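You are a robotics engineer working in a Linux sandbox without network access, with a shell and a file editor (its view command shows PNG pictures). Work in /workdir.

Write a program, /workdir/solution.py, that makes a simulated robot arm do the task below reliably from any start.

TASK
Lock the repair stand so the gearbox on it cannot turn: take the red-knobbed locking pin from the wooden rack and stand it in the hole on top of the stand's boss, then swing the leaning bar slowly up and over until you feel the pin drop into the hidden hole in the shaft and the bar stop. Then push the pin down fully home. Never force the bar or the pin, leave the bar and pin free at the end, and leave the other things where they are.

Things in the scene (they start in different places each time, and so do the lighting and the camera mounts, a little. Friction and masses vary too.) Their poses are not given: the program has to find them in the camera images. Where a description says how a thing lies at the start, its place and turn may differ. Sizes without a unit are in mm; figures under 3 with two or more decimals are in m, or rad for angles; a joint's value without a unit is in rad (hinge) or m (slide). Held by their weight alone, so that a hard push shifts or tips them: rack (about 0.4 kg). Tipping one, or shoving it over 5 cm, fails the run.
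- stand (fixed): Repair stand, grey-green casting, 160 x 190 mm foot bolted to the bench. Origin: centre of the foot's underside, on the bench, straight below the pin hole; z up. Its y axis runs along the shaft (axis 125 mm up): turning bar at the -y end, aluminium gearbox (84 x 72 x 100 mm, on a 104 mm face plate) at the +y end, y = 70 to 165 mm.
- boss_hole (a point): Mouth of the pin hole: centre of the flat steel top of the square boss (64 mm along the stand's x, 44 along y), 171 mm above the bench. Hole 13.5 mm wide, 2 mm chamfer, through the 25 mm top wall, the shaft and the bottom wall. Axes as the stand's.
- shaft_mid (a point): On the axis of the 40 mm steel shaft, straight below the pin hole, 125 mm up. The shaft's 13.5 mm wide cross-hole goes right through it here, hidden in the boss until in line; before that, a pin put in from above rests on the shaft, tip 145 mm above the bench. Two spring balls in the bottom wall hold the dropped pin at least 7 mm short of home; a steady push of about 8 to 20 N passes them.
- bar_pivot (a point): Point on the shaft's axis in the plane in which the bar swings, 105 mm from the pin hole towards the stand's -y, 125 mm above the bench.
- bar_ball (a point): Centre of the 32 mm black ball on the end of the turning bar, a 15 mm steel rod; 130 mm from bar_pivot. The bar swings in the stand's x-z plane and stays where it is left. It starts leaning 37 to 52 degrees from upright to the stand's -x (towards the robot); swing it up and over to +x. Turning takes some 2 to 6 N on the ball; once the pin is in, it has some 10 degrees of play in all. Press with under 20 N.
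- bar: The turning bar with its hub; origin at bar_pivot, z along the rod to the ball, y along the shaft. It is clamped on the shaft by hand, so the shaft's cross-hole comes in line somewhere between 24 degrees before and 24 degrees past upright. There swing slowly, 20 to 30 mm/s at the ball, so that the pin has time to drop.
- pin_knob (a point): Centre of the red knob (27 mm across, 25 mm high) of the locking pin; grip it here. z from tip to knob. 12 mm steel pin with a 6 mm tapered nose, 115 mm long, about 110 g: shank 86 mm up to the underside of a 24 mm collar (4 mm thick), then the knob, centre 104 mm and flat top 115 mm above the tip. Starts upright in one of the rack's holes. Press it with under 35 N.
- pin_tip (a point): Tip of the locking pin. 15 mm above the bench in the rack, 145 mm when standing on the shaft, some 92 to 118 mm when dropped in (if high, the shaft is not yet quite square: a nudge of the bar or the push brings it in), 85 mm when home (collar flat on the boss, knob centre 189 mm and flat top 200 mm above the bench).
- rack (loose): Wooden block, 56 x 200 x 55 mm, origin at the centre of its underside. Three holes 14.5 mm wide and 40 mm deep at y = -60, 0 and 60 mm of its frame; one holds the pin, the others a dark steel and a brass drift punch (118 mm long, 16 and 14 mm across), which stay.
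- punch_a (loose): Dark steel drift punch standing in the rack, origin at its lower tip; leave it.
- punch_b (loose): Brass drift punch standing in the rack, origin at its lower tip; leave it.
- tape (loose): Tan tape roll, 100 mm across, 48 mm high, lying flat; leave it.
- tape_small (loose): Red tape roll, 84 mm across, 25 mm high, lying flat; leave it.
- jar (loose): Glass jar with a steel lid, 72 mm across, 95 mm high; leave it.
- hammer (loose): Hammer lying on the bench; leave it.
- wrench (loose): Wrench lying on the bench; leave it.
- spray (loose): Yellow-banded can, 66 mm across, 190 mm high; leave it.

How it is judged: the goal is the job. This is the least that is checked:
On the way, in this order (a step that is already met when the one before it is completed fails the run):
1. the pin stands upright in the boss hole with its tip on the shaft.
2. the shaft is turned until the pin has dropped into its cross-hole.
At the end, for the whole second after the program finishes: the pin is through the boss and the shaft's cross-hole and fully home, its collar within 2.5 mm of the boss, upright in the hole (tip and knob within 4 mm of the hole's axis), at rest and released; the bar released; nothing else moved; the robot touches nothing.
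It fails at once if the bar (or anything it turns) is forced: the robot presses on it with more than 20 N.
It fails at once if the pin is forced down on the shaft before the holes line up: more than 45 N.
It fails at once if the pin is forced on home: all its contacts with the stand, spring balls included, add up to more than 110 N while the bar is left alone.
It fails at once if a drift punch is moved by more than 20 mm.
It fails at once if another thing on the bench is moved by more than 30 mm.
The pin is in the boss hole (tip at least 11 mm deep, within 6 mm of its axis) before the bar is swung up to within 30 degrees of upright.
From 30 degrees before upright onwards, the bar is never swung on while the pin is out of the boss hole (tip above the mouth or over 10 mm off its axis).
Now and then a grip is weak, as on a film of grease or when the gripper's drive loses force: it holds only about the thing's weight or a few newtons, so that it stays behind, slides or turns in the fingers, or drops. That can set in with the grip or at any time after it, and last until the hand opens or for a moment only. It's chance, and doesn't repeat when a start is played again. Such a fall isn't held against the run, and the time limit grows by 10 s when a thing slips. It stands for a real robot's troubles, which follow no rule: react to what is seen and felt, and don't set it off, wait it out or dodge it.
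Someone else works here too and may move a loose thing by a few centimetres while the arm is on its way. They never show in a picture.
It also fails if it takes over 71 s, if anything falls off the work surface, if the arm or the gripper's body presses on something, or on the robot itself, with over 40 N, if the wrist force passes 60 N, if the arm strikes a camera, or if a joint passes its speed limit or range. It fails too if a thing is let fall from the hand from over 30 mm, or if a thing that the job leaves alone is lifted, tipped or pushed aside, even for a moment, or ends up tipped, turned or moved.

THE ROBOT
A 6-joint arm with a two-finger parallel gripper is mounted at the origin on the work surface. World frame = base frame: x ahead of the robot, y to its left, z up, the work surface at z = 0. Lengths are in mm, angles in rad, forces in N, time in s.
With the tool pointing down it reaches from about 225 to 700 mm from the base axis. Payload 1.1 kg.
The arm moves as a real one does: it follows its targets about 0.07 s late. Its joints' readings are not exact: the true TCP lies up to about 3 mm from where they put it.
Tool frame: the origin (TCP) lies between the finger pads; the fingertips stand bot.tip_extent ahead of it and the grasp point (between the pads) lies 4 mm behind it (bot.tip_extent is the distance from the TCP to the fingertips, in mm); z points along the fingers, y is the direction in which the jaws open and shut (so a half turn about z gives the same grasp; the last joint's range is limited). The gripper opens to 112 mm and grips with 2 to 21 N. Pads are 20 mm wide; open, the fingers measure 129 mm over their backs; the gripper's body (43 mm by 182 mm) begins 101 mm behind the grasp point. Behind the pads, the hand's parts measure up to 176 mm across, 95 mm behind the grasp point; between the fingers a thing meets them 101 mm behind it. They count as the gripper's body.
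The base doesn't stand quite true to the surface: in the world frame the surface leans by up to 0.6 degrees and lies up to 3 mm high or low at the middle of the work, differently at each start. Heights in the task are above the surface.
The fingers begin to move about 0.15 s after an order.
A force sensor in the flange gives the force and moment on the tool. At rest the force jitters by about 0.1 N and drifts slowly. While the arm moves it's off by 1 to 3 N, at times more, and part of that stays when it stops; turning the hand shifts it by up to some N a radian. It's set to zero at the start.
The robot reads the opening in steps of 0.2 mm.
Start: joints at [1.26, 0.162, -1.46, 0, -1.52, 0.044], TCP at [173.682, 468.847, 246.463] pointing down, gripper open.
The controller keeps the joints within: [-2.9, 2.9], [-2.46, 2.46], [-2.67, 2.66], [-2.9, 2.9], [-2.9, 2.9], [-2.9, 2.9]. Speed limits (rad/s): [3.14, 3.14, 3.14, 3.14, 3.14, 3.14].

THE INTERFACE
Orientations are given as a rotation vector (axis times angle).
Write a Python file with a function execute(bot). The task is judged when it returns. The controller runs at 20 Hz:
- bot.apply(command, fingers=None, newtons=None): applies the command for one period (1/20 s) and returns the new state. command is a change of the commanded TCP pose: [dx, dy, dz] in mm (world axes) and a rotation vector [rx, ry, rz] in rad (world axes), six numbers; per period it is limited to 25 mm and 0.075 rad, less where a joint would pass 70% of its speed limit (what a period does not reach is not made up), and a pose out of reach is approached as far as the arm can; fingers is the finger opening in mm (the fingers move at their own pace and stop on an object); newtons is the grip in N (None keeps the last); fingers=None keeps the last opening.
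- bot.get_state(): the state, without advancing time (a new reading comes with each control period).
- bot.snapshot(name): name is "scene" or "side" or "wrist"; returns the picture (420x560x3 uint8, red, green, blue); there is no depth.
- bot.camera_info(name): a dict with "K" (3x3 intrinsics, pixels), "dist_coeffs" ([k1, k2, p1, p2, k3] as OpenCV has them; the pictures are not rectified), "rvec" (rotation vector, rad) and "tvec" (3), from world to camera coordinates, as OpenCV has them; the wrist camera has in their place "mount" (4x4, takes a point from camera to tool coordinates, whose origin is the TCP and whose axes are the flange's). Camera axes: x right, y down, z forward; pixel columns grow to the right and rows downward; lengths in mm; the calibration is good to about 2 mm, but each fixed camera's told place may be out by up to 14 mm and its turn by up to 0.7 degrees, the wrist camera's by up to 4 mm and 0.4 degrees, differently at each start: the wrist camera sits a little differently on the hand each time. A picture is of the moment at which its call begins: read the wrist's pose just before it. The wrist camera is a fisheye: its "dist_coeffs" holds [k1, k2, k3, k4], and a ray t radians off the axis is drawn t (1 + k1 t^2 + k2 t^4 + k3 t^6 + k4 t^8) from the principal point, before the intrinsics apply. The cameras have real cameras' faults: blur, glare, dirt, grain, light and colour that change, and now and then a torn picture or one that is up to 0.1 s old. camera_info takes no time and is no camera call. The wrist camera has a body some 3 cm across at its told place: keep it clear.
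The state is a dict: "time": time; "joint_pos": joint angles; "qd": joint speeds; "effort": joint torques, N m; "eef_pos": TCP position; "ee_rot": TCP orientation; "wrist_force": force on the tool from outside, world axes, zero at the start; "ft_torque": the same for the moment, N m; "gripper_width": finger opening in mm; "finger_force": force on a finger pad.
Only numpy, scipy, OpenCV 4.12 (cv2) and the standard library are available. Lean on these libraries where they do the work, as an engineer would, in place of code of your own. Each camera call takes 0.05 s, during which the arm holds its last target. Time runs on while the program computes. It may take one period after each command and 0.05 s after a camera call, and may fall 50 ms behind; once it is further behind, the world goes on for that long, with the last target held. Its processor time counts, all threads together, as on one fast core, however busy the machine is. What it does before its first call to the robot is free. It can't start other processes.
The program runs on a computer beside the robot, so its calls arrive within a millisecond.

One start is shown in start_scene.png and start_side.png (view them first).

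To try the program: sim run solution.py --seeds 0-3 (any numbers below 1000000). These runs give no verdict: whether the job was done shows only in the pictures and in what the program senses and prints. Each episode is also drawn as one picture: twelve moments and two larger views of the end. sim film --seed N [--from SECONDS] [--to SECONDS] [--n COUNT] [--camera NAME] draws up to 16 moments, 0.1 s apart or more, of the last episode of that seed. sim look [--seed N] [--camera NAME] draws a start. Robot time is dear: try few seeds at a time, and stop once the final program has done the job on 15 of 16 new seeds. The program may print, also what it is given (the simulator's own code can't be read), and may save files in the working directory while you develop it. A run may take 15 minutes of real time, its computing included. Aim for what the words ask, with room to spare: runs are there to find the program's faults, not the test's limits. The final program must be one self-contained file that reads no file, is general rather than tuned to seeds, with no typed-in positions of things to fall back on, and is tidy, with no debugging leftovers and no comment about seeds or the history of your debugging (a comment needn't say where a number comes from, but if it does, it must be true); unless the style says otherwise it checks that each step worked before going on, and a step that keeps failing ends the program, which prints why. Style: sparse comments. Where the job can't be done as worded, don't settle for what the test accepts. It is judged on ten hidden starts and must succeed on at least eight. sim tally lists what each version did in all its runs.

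```bash
cd /workdir; ls -la; sim --help; nproc; python3 -V
```

View /workdir/start_scene.png

View /workdir/start_side.png

```text
total 568
drwxr-xr-x  3 agent agent   4096 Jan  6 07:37 .
drwxr-xr-x 23 root  root    4096 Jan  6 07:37 ..
drwxr-xr-x  2 agent agent   4096 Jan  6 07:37 pics
-rw-r--r--  1 agent agent 320103 Jan  1  1970 start_scene.png
-rw-r--r--  1 agent agent 243990 Jan  1  1970 start_side.png
usage: sim [-h] {run,look,film,tally} ...

positional arguments:
  {run,look,film,tally}

options:
  -h, --help            show this help message and exit
4
Python 3.13.15
```

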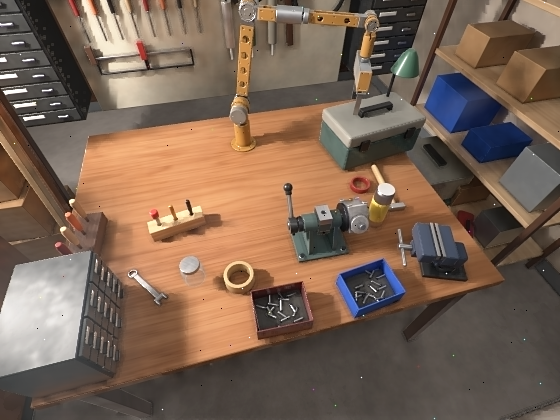

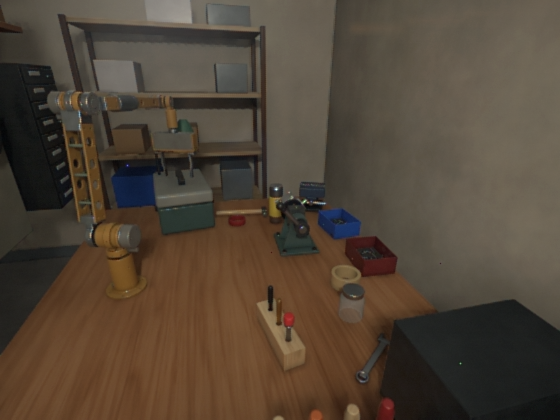

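```bash
cd /workdir; for c in run look film tally; do sim $c -h; done; for s in 1 2 3 4 5 6; do sim look --seed $s; done; ls pics
```

```text
usage: sim run [-h] [--seeds SEEDS] [--film] program

positional arguments:
  program

options:
  -h, --help     show this help message and exit
  --seeds SEEDS
  --film
usage: sim look [-h] [--seed SEED] [--camera CAMERA]

options:
  -h, --help       show this help message and exit
  --seed SEED
  --camera CAMERA
usage: sim film [-h] [--seed SEED] [--from START] [--to STOP] [--n N]
                [--camera CAMERA]

options:
  -h, --help       show this help message and exit
  --seed SEED
  --from START
  --to STOP
  --n N
  --camera CAMERA
usage: sim tally [-h] [program]

positional arguments:
  program

options:
  -h, --help  show this help message and exit
picture: /workdir/pics/look_1.png
picture: /workdir/pics/look_2.png
picture: /workdir/pics/look_3.png
picture: /workdir/pics/look_4.png
picture: /workdir/pics/look_5.png
picture: /workdir/pics/look_6.png
look_1.png
look_2.png
look_3.png
look_4.png
look_5.png
look_6.png
```

```bash
cd /workdir; python3 -c "
import cv2,numpy as np
im=[cv2.imread(f'pics/look_{i}.png') for i in range(1,7)]
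print(im[0].shape)
cv2.imwrite('m.png',np.vstack([np.hstack(im[i:i+2]) for i in (0,2,4)]))"
```

View /workdir/m.png

```text
(420, 560, 3)
```

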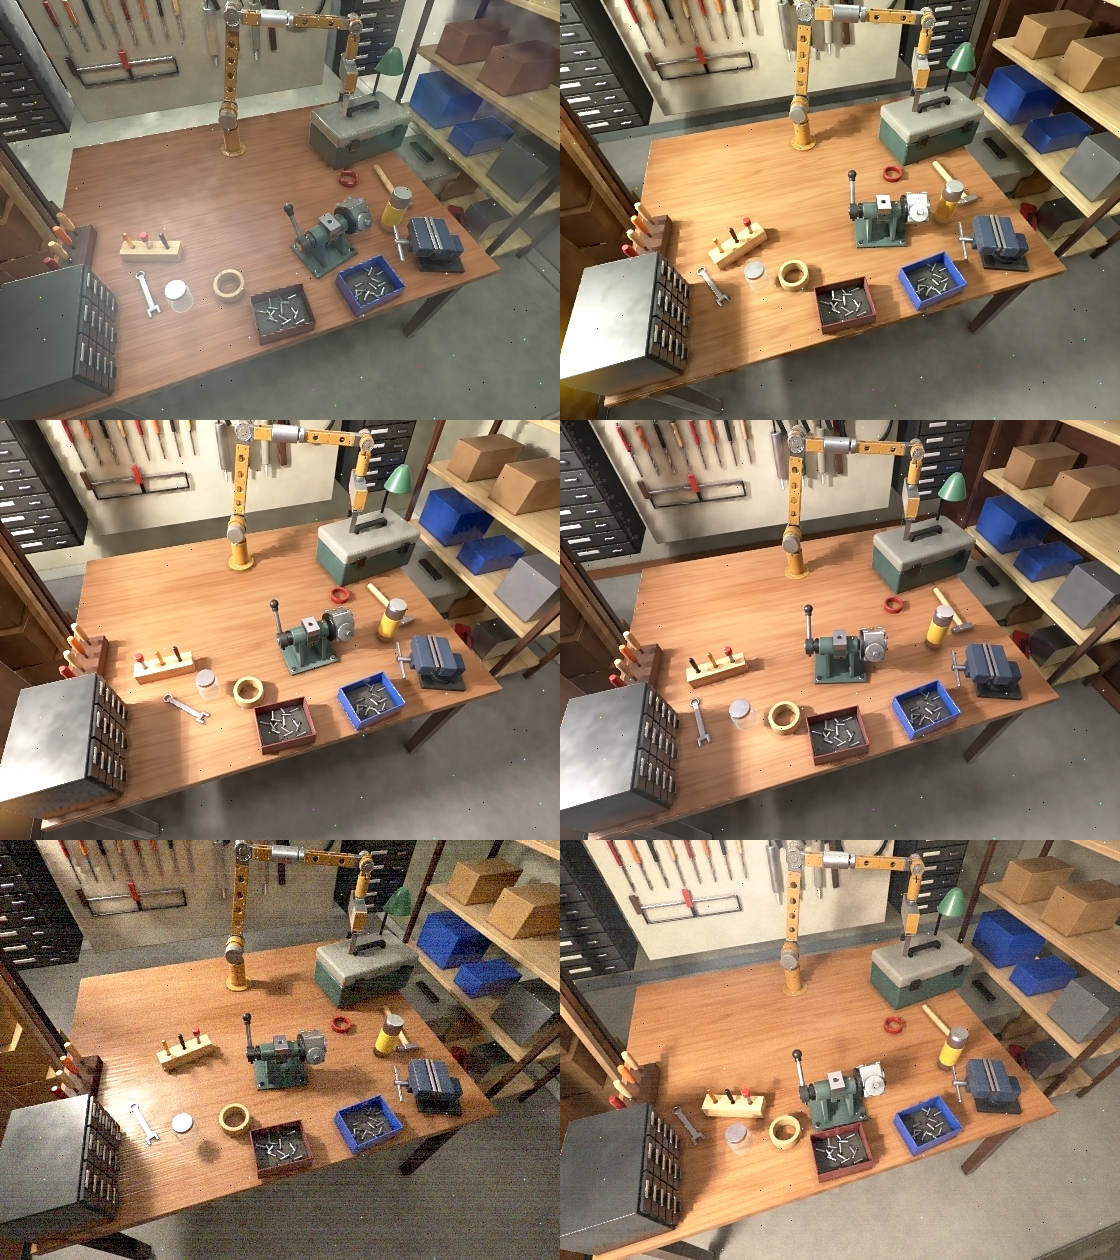

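```bash
cd /workdir; mkdir -p d; cat > p0.py <<'E'
import numpy as np, cv2
def execute(bot):
    np.set_printoptions(precision=4,suppress=True)
    print(bot.get_state(), bot.tip_extent, [a for a in dir(bot) if a[0]!='_'])
    for n in ('scene','side','wrist'):
        print(n,bot.camera_info(n))
    cv2.imwrite('d/w0.png',bot.snapshot('wrist')[...,::-1])
E
sim run p0.py --seeds 1
```

View /workdir/d/w0.png

```text
seed 1: ran (1.35 s)
  peaks (forces smoothed over 0.04 s; joint_speed as a share of its limit): {'wrist_N': 0.08, 'joint_speed': 0.0}
  printed:
    {'time': 0.0, 'joint_pos': array([ 1.2624,  0.1615, -1.4665,  0.0029, -1.5175,  0.0438]), 'qd': array([ 0.0038, -0.0001, -0.0004,  0.001 ,  0.0003,  0.0012]), 'effort': array([ -0.0214, -11.814 ,   7.763 ,  -0.497 ,  -0.0574,   0.0632]), 'eef_pos': array([171.2772, 468.2545, 243.4597]), 'ee_rot': array([ 2.5763,  1.7976, -0.0077]), 'wrist_force': array([0., 0., 0.]), 'ft_torque': array([0.0047, 0.0032, 0.0018]), 'finger_force': 0.0, 'gripper_width': 111.53699999999999} 8.0 ['MotionError', 'apply', 'camera_info', 'get_state', 'snapshot', 'tip_extent']
    scene {'K': array([[305.0833,   0.    , 279.7917],
           [  0.    , 305.0833, 209.7917],
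           [  0.    ,   0.    ,   1.    ]]), 'dist_coeffs': array([0., 0., 0., 0., 0.]), 'rvec': array([ 2.0293,  1.4715, -0.5416]), 'tvec': array([-228.802 , -307.3234, 1505.3021])}
    side {'K': array([[306.5242,   0.    , 284.5283],
           [  0.    , 306.5242, 218.3142],
           [  0.    ,   0.    ,   1.    ]]), 'dist_coeffs': array([0., 0., 0., 0., 0.]), 'rvec': array([ 2.0024, -0.3133,  0.1472]), 'tvec': array([-536.8643,  233.4695, 1031.4414])}
    wrist {'K': array([[370.475 ,   0.    , 279.5   ],
           [  0.    , 371.4083, 209.5   ],
           [  0.    ,   0.    ,   1.    ]]), 'dist_coeffs': array([ 0.37  ,  1.0895, -2.0858,  0.9109]), 'mount': array([[   0.0002,   -0.9712,   -0.2383,   70.0194],
           [   1.    ,   -0.    ,    0.0009,    7.7433],
           [  -0.0009,   -0.2383,    0.9712, -164.3065],
           [   0.    ,    0.    ,    0.    ,    1.    ]])}
1 run
```

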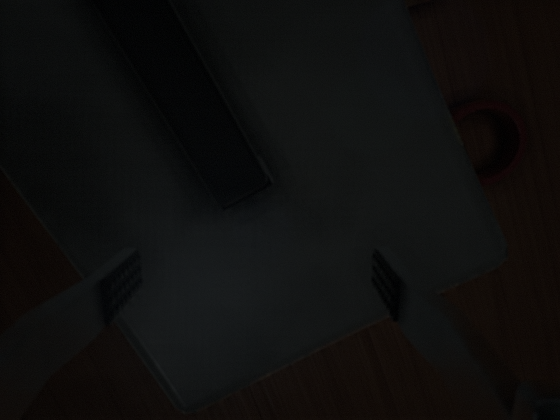

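```bash
cd /workdir; cat > p1.py <<'E'
import numpy as np, cv2, pickle, os, time
from scipy.spatial.transform import Rotation as Ro
def down(y): return Ro.from_euler('z',y,degrees=True)*Ro.from_rotvec([np.pi,0,0])
def execute(bot):
    np.set_printoptions(precision=3,suppress=True)
    s=bot.get_state(); cp=np.array(s['eef_pos']); cr=Ro.from_rotvec(s['ee_rot'])
    D={'info':{n:bot.camera_info(n) for n in ('scene','side','wrist')},'pics':[],'log':[]}
    D['scene']=[bot.snapshot('scene') for i in range(2)];D['side']=[bot.snapshot('side') for i in range(2)]
    def go(p,r,T):
        nonlocal cp,cr
        p0,r0=cp,cr; rv=(r*r0.inv()).as_rotvec(); n=int(T*20)
        for i in range(1,n+9):
            u=min(1,i/n); u=u*u*(3-2*u)
            q=p0+u*(np.array(p)-p0); rr=Ro.from_rotvec(u*rv)*r0
            s=bot.apply(np.r_[q-cp,(rr*cr.inv()).as_rotvec()]); cp,cr=q,rr
            D['log'].append((q,s))
        print(p,s['time'],s['eef_pos']-p,(Ro.from_rotvec(s['ee_rot'])*r.inv()).magnitude(),s['joint_pos'],s['wrist_force'])
    def pic():
        s=bot.get_state(); D['pics'].append((s,bot.snapshot('wrist')))
    go([180,450,380],down(70),1)
    go([430,60,400],down(0),2);pic()
    go([480,60,400],down(-90),2);pic()
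    go([480,100,300],down(-90),1);pic()
    go([400,-250,330],down(-90),2);pic()
    go([400,-280,220],down(-90),1);pic()
    go([380,-300,330],down(0),2);pic()
    k=len(os.listdir('d')); pickle.dump(D,open(f'd/a{time.time():.3f}.pk','wb'))
E
sim run p1.py --seeds 1-2; cat > v.py <<'E'
import pickle,glob,cv2,numpy as np,sys
for j,f in enumerate(sorted(glob.glob('d/a*.pk'))):
    D=pickle.load(open(f,'rb')); im=[p[1][...,::-1] for p in D['pics']]
    cv2.imwrite(f'm{j}.png',np.vstack([np.hstack(im[i:i+3]) for i in (0,3)]))
E
python3 v.py
```

View /workdir/m0.png

View /workdir/m1.png

```text
seed 1: ran (15.6 s)
  peaks (forces smoothed over 0.04 s; joint_speed as a share of its limit): {'wrist_N': 1.05, 'joint_speed': 0.39}
  printed:
    [180, 450, 380] 1.6 [2.134 0.184 2.768] 0.0041624599247670644 [ 1.233  0.16  -1.148 -0.003 -1.831  0.013] [-0.191  0.078 -0.141]
    [430, 60, 400] 4.0 [1.622 0.116 3.053] 0.0055249461896383556 [ 0.191  0.042 -1.229 -0.004 -1.87   0.194] [-4.025  0.283 -0.073]
    [480, 60, 400] 6.45 [2.439 0.857 2.93 ] 0.00556316688145174 [ 0.173  0.183 -1.073 -0.004 -1.889  1.745] [-5.143  4.992 -0.136]
    [480, 100, 300] 7.9 [2.245 0.676 3.282] 0.0051982310511230366 [ 0.252  0.147 -1.347 -0.003 -1.651  1.825] [-4.501  4.536  0.364]
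    [400, -250, 330] 10.35 [1.079 0.8   2.992] 0.007021533124013694 [-0.506  0.101 -1.33  -0.005 -1.715  1.066] [-4.799  4.424  0.072]
    [400, -280, 220] 11.8 [2.458 0.511 2.988] 0.005266445171024772 [-0.559  0.14  -1.538 -0.005 -1.463  1.015] [-4.81   4.53   0.058]
    [380, -300, 330] 14.25 [2.274 0.666 2.759] 0.0046180490119894085 [-0.619  0.13  -1.298 -0.    -1.709 -0.617] [-3.814  0.344 -0.038]
seed 2: ran (15.6 s)
  peaks (forces smoothed over 0.04 s; joint_speed as a share of its limit): {'wrist_N': 0.72, 'joint_speed': 0.39}
  printed:
    [180, 450, 380] 1.6 [ 0.982 -0.052  0.427] 0.0030865693177330846 [ 1.235  0.157 -1.157 -0.003 -1.826  0.013] [-0.022 -0.418  0.031]
    [430, 60, 400] 4.0 [0.181 0.35  0.168] 0.004776420246512204 [ 0.192  0.039 -1.238 -0.003 -1.867  0.188] [-0.97  -0.539  0.174]
    [480, 60, 400] 6.45 [ 0.493 -0.853  0.051] 0.004072402261474333 [ 0.166  0.174 -1.09   0.003 -1.88   1.738] [-2.435  0.455  0.118]
    [480, 100, 300] 7.9 [ 0.643 -0.899  0.454] 0.0036845312632380785 [ 0.246  0.14  -1.361  0.003 -1.642  1.817] [-2.84   0.258 -0.235]
    [400, -250, 330] 10.35 [1.212 0.327 0.106] 0.006449827130860754 [-0.511  0.101 -1.336  0.001 -1.709  1.055] [-2.624  0.495 -0.237]
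    [400, -280, 220] 11.8 [ 0.803 -1.237  0.124] 0.0030256228033696568 [-0.567  0.142 -1.542  0.    -1.46   1.003] [-2.373  0.765  0.334]
    [380, -300, 330] 14.25 [ 0.308 -0.828 -0.064] 0.004159424397329548 [-0.622  0.132 -1.303 -0.004 -1.708 -0.623] [-0.877 -0.565 -0.499]
seed 1 drawn, picture: /workdir/pics/film_3_1.png
seed 2 drawn, picture: /workdir/pics/film_3_2.png
2 run
```

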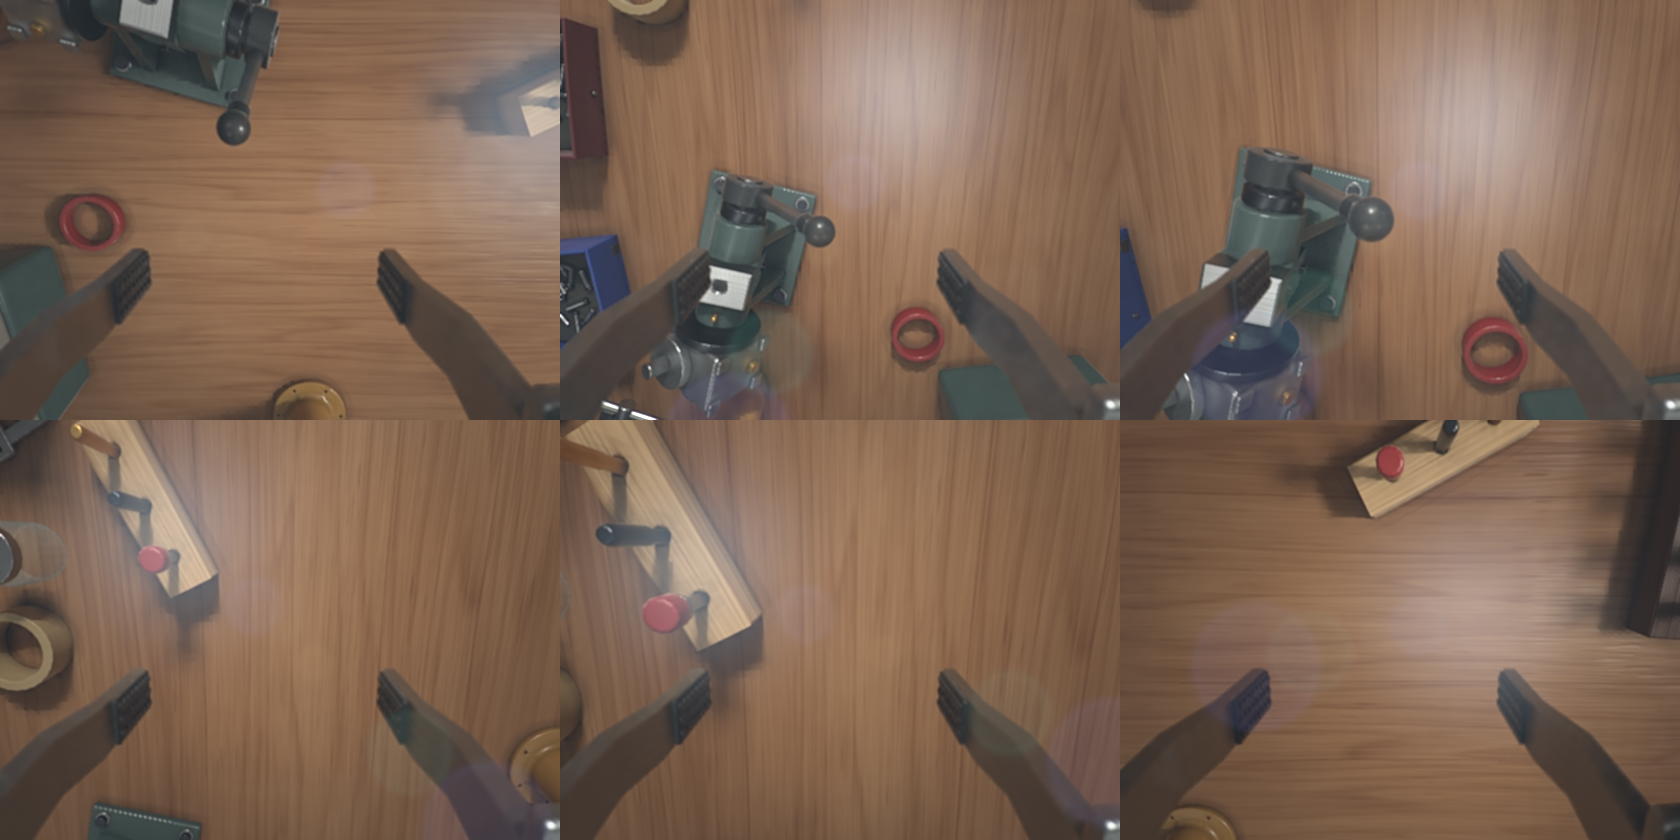

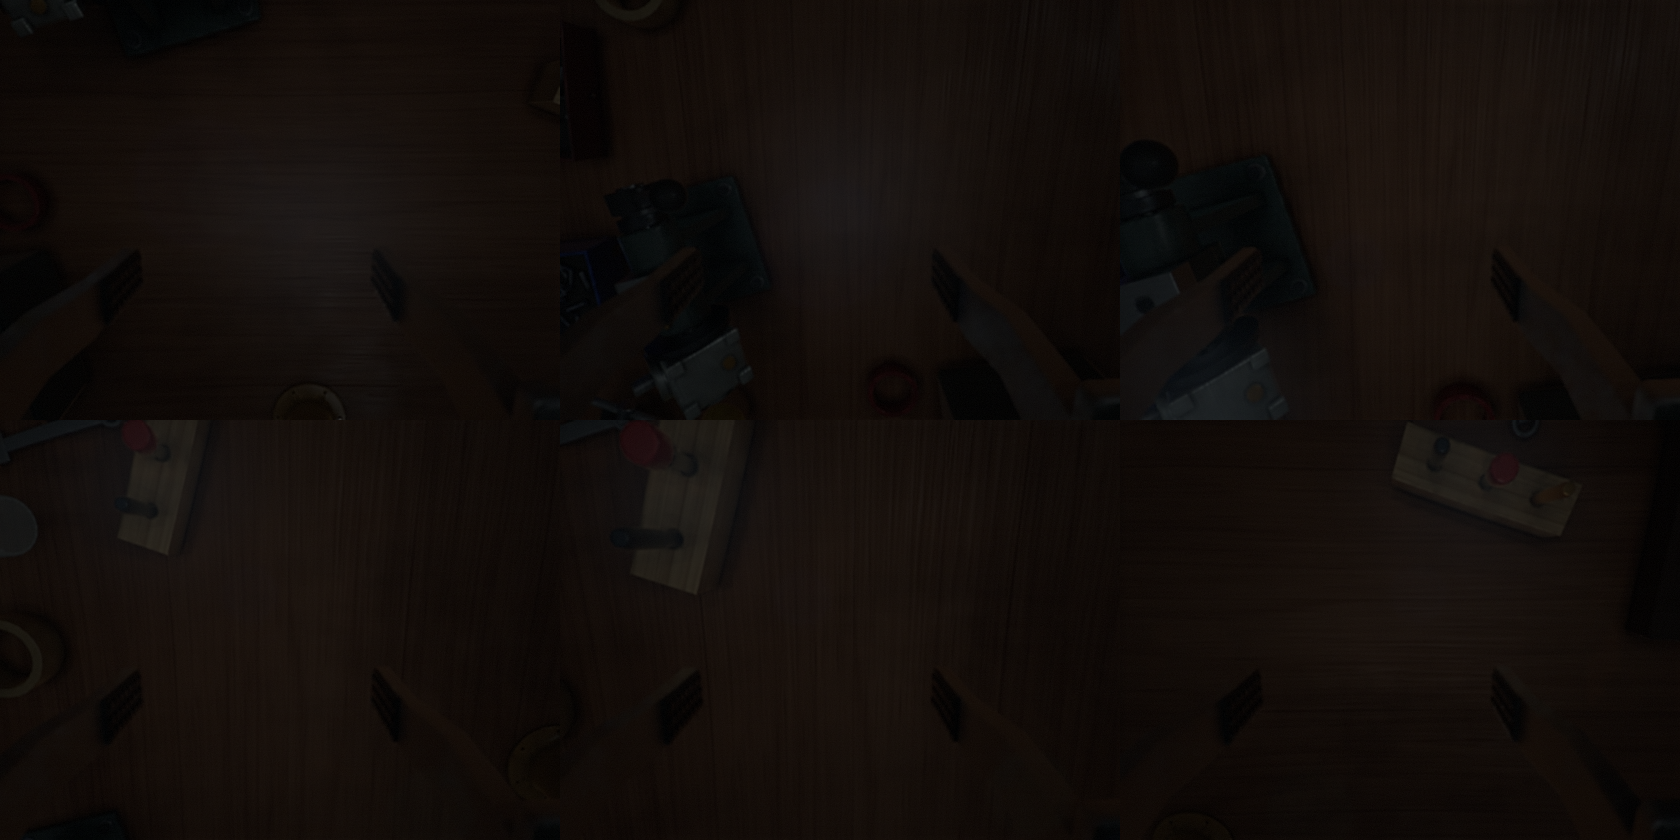

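```bash
cd /workdir; mkdir -p s; cat > p2.py <<'E'
import numpy as np, pickle, time
def execute(bot):
    D={'info':{n:bot.camera_info(n) for n in ('scene','side','wrist')}}
    for n in ('scene','side','wrist'): D[n]=[bot.snapshot(n) for i in range(3)]
    f=f's/{time.time_ns()}.pk'; pickle.dump(D,open(f,'wb')); print('FILE',f)
E
cat > ren.py <<'E'
import sys,re,os
seed=None
for l in sys.stdin:
    m=re.match(r'seed (\d+):',l)
    if m: seed=m.group(1)
    m=re.search(r'FILE (\S+)',l)
    if m: os.rename(m.group(1),os.path.dirname(m.group(1))+f'/{seed}.pk')
    else: print(l,end='')
E
time sim run p2.py --seeds 0-15 | python3 ren.py | tail -3; cat > v.py <<'E'
import pickle,glob,cv2,numpy as np,sys
T=[];U=[]
np.set_printoptions(precision=3,suppress=True,linewidth=200)
for j in range(16):
    D=pickle.load(open(f's/{j}.pk','rb'))
    T.append(cv2.resize(D['scene'][0][140:330,110:440,::-1],None,fx=1.5,fy=1.5,interpolation=cv2.INTER_CUBIC))
    U.append(cv2.resize(D['side'][0][170:400,130:440,::-1],None,fx=1.5,fy=1.5,interpolation=cv2.INTER_CUBIC))
    o=[]
    for n in ('scene','side'):
        i=D['info'][n];R=cv2.Rodrigues(np.array(i['rvec']))[0];o+=[-R.T@i['tvec'],i['dist_coeffs'][:2]]
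    print(j,*o,D['info']['wrist']['mount'][:3,3],D['wrist'][0].mean().round())
cv2.imwrite('m0.png',np.vstack([np.hstack(T[i:i+4]) for i in (0,4,8,12)]))
cv2.imwrite('m1.png',np.vstack([np.hstack(U[i:i+4]) for i in (0,4,8,12)]))
E
python3 v.py
```

View /workdir/m0.png

View /workdir/m1.png

```text
  peaks (forces smoothed over 0.04 s; joint_speed as a share of its limit): {'wrist_N': 0.01, 'joint_speed': 0.0}
  printed:
16 run
0 [1212.008 -153.525  989.722] [0. 0.] [ 297.071 -967.897  620.359] [0. 0.] [  70.019    7.747 -164.303] 111.0
1 [1226.282 -168.832  938.328] [0. 0.] [ 301.706 -950.241  642.353] [0. 0.] [  70.019    7.743 -164.307] 17.0
2 [1226.276 -140.718  964.461] [0. 0.] [ 294.507 -947.163  655.388] [0. 0.] [  70.014    7.735 -164.308] 105.0
3 [1220.778 -151.836  971.555] [0. 0.] [ 270.145 -934.7    619.634] [0. 0.] [  70.018    7.743 -164.306] 43.0
4 [1231.946 -124.758  974.264] [0. 0.] [ 315.193 -980.454  660.549] [0. 0.] [  70.021    7.745 -164.307] 119.0
5 [1222.268 -164.222  969.547] [0. 0.] [ 274.442 -959.456  638.722] [0. 0.] [  70.014    7.737 -164.306] 13.0
6 [1222.638 -150.508  977.549] [0. 0.] [ 298.468 -955.995  645.681] [0. 0.] [  70.02     7.744 -164.306] 135.0
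7 [1197.577 -164.55   948.034] [0. 0.] [ 274.278 -968.847  639.706] [0. 0.] [  70.023    7.742 -164.31 ] 55.0
8 [1251.699 -143.919  941.662] [0. 0.] [ 310.572 -965.946  669.824] [0. 0.] [  70.015    7.735 -164.309] 80.0
9 [1220.897 -133.231  952.685] [0. 0.] [ 312.931 -943.026  647.774] [0. 0.] [  70.013    7.739 -164.304] 101.0
10 [1221.821 -139.449  966.841] [0. 0.] [ 315.709 -939.751  665.681] [0. 0.] [  70.018    7.745 -164.304] 128.0
11 [1201.349 -126.281  967.527] [0. 0.] [ 303.938 -965.064  674.13 ] [0. 0.] [  70.017    7.735 -164.311] 131.0
12 [1209.83  -131.152  983.162] [0. 0.] [ 272.904 -939.054  666.908] [0. 0.] [  70.016    7.742 -164.305] 15.0
13 [1238.707 -144.943  968.106] [0. 0.] [ 288.657 -960.76   660.988] [0. 0.] [  70.012    7.737 -164.305] 108.0
14 [1223.852 -148.213  966.417] [0. 0.] [ 284.129 -964.785  644.766] [0. 0.] [  70.015    7.743 -164.303] 82.0
15 [1209.427 -178.649  948.121] [0. 0.] [ 290.02  -953.366  644.6  ] [0. 0.] [  70.021    7.742 -164.309] 147.0

real	0m23.807s
user	0m0.032s
sys	0m0.023s
```

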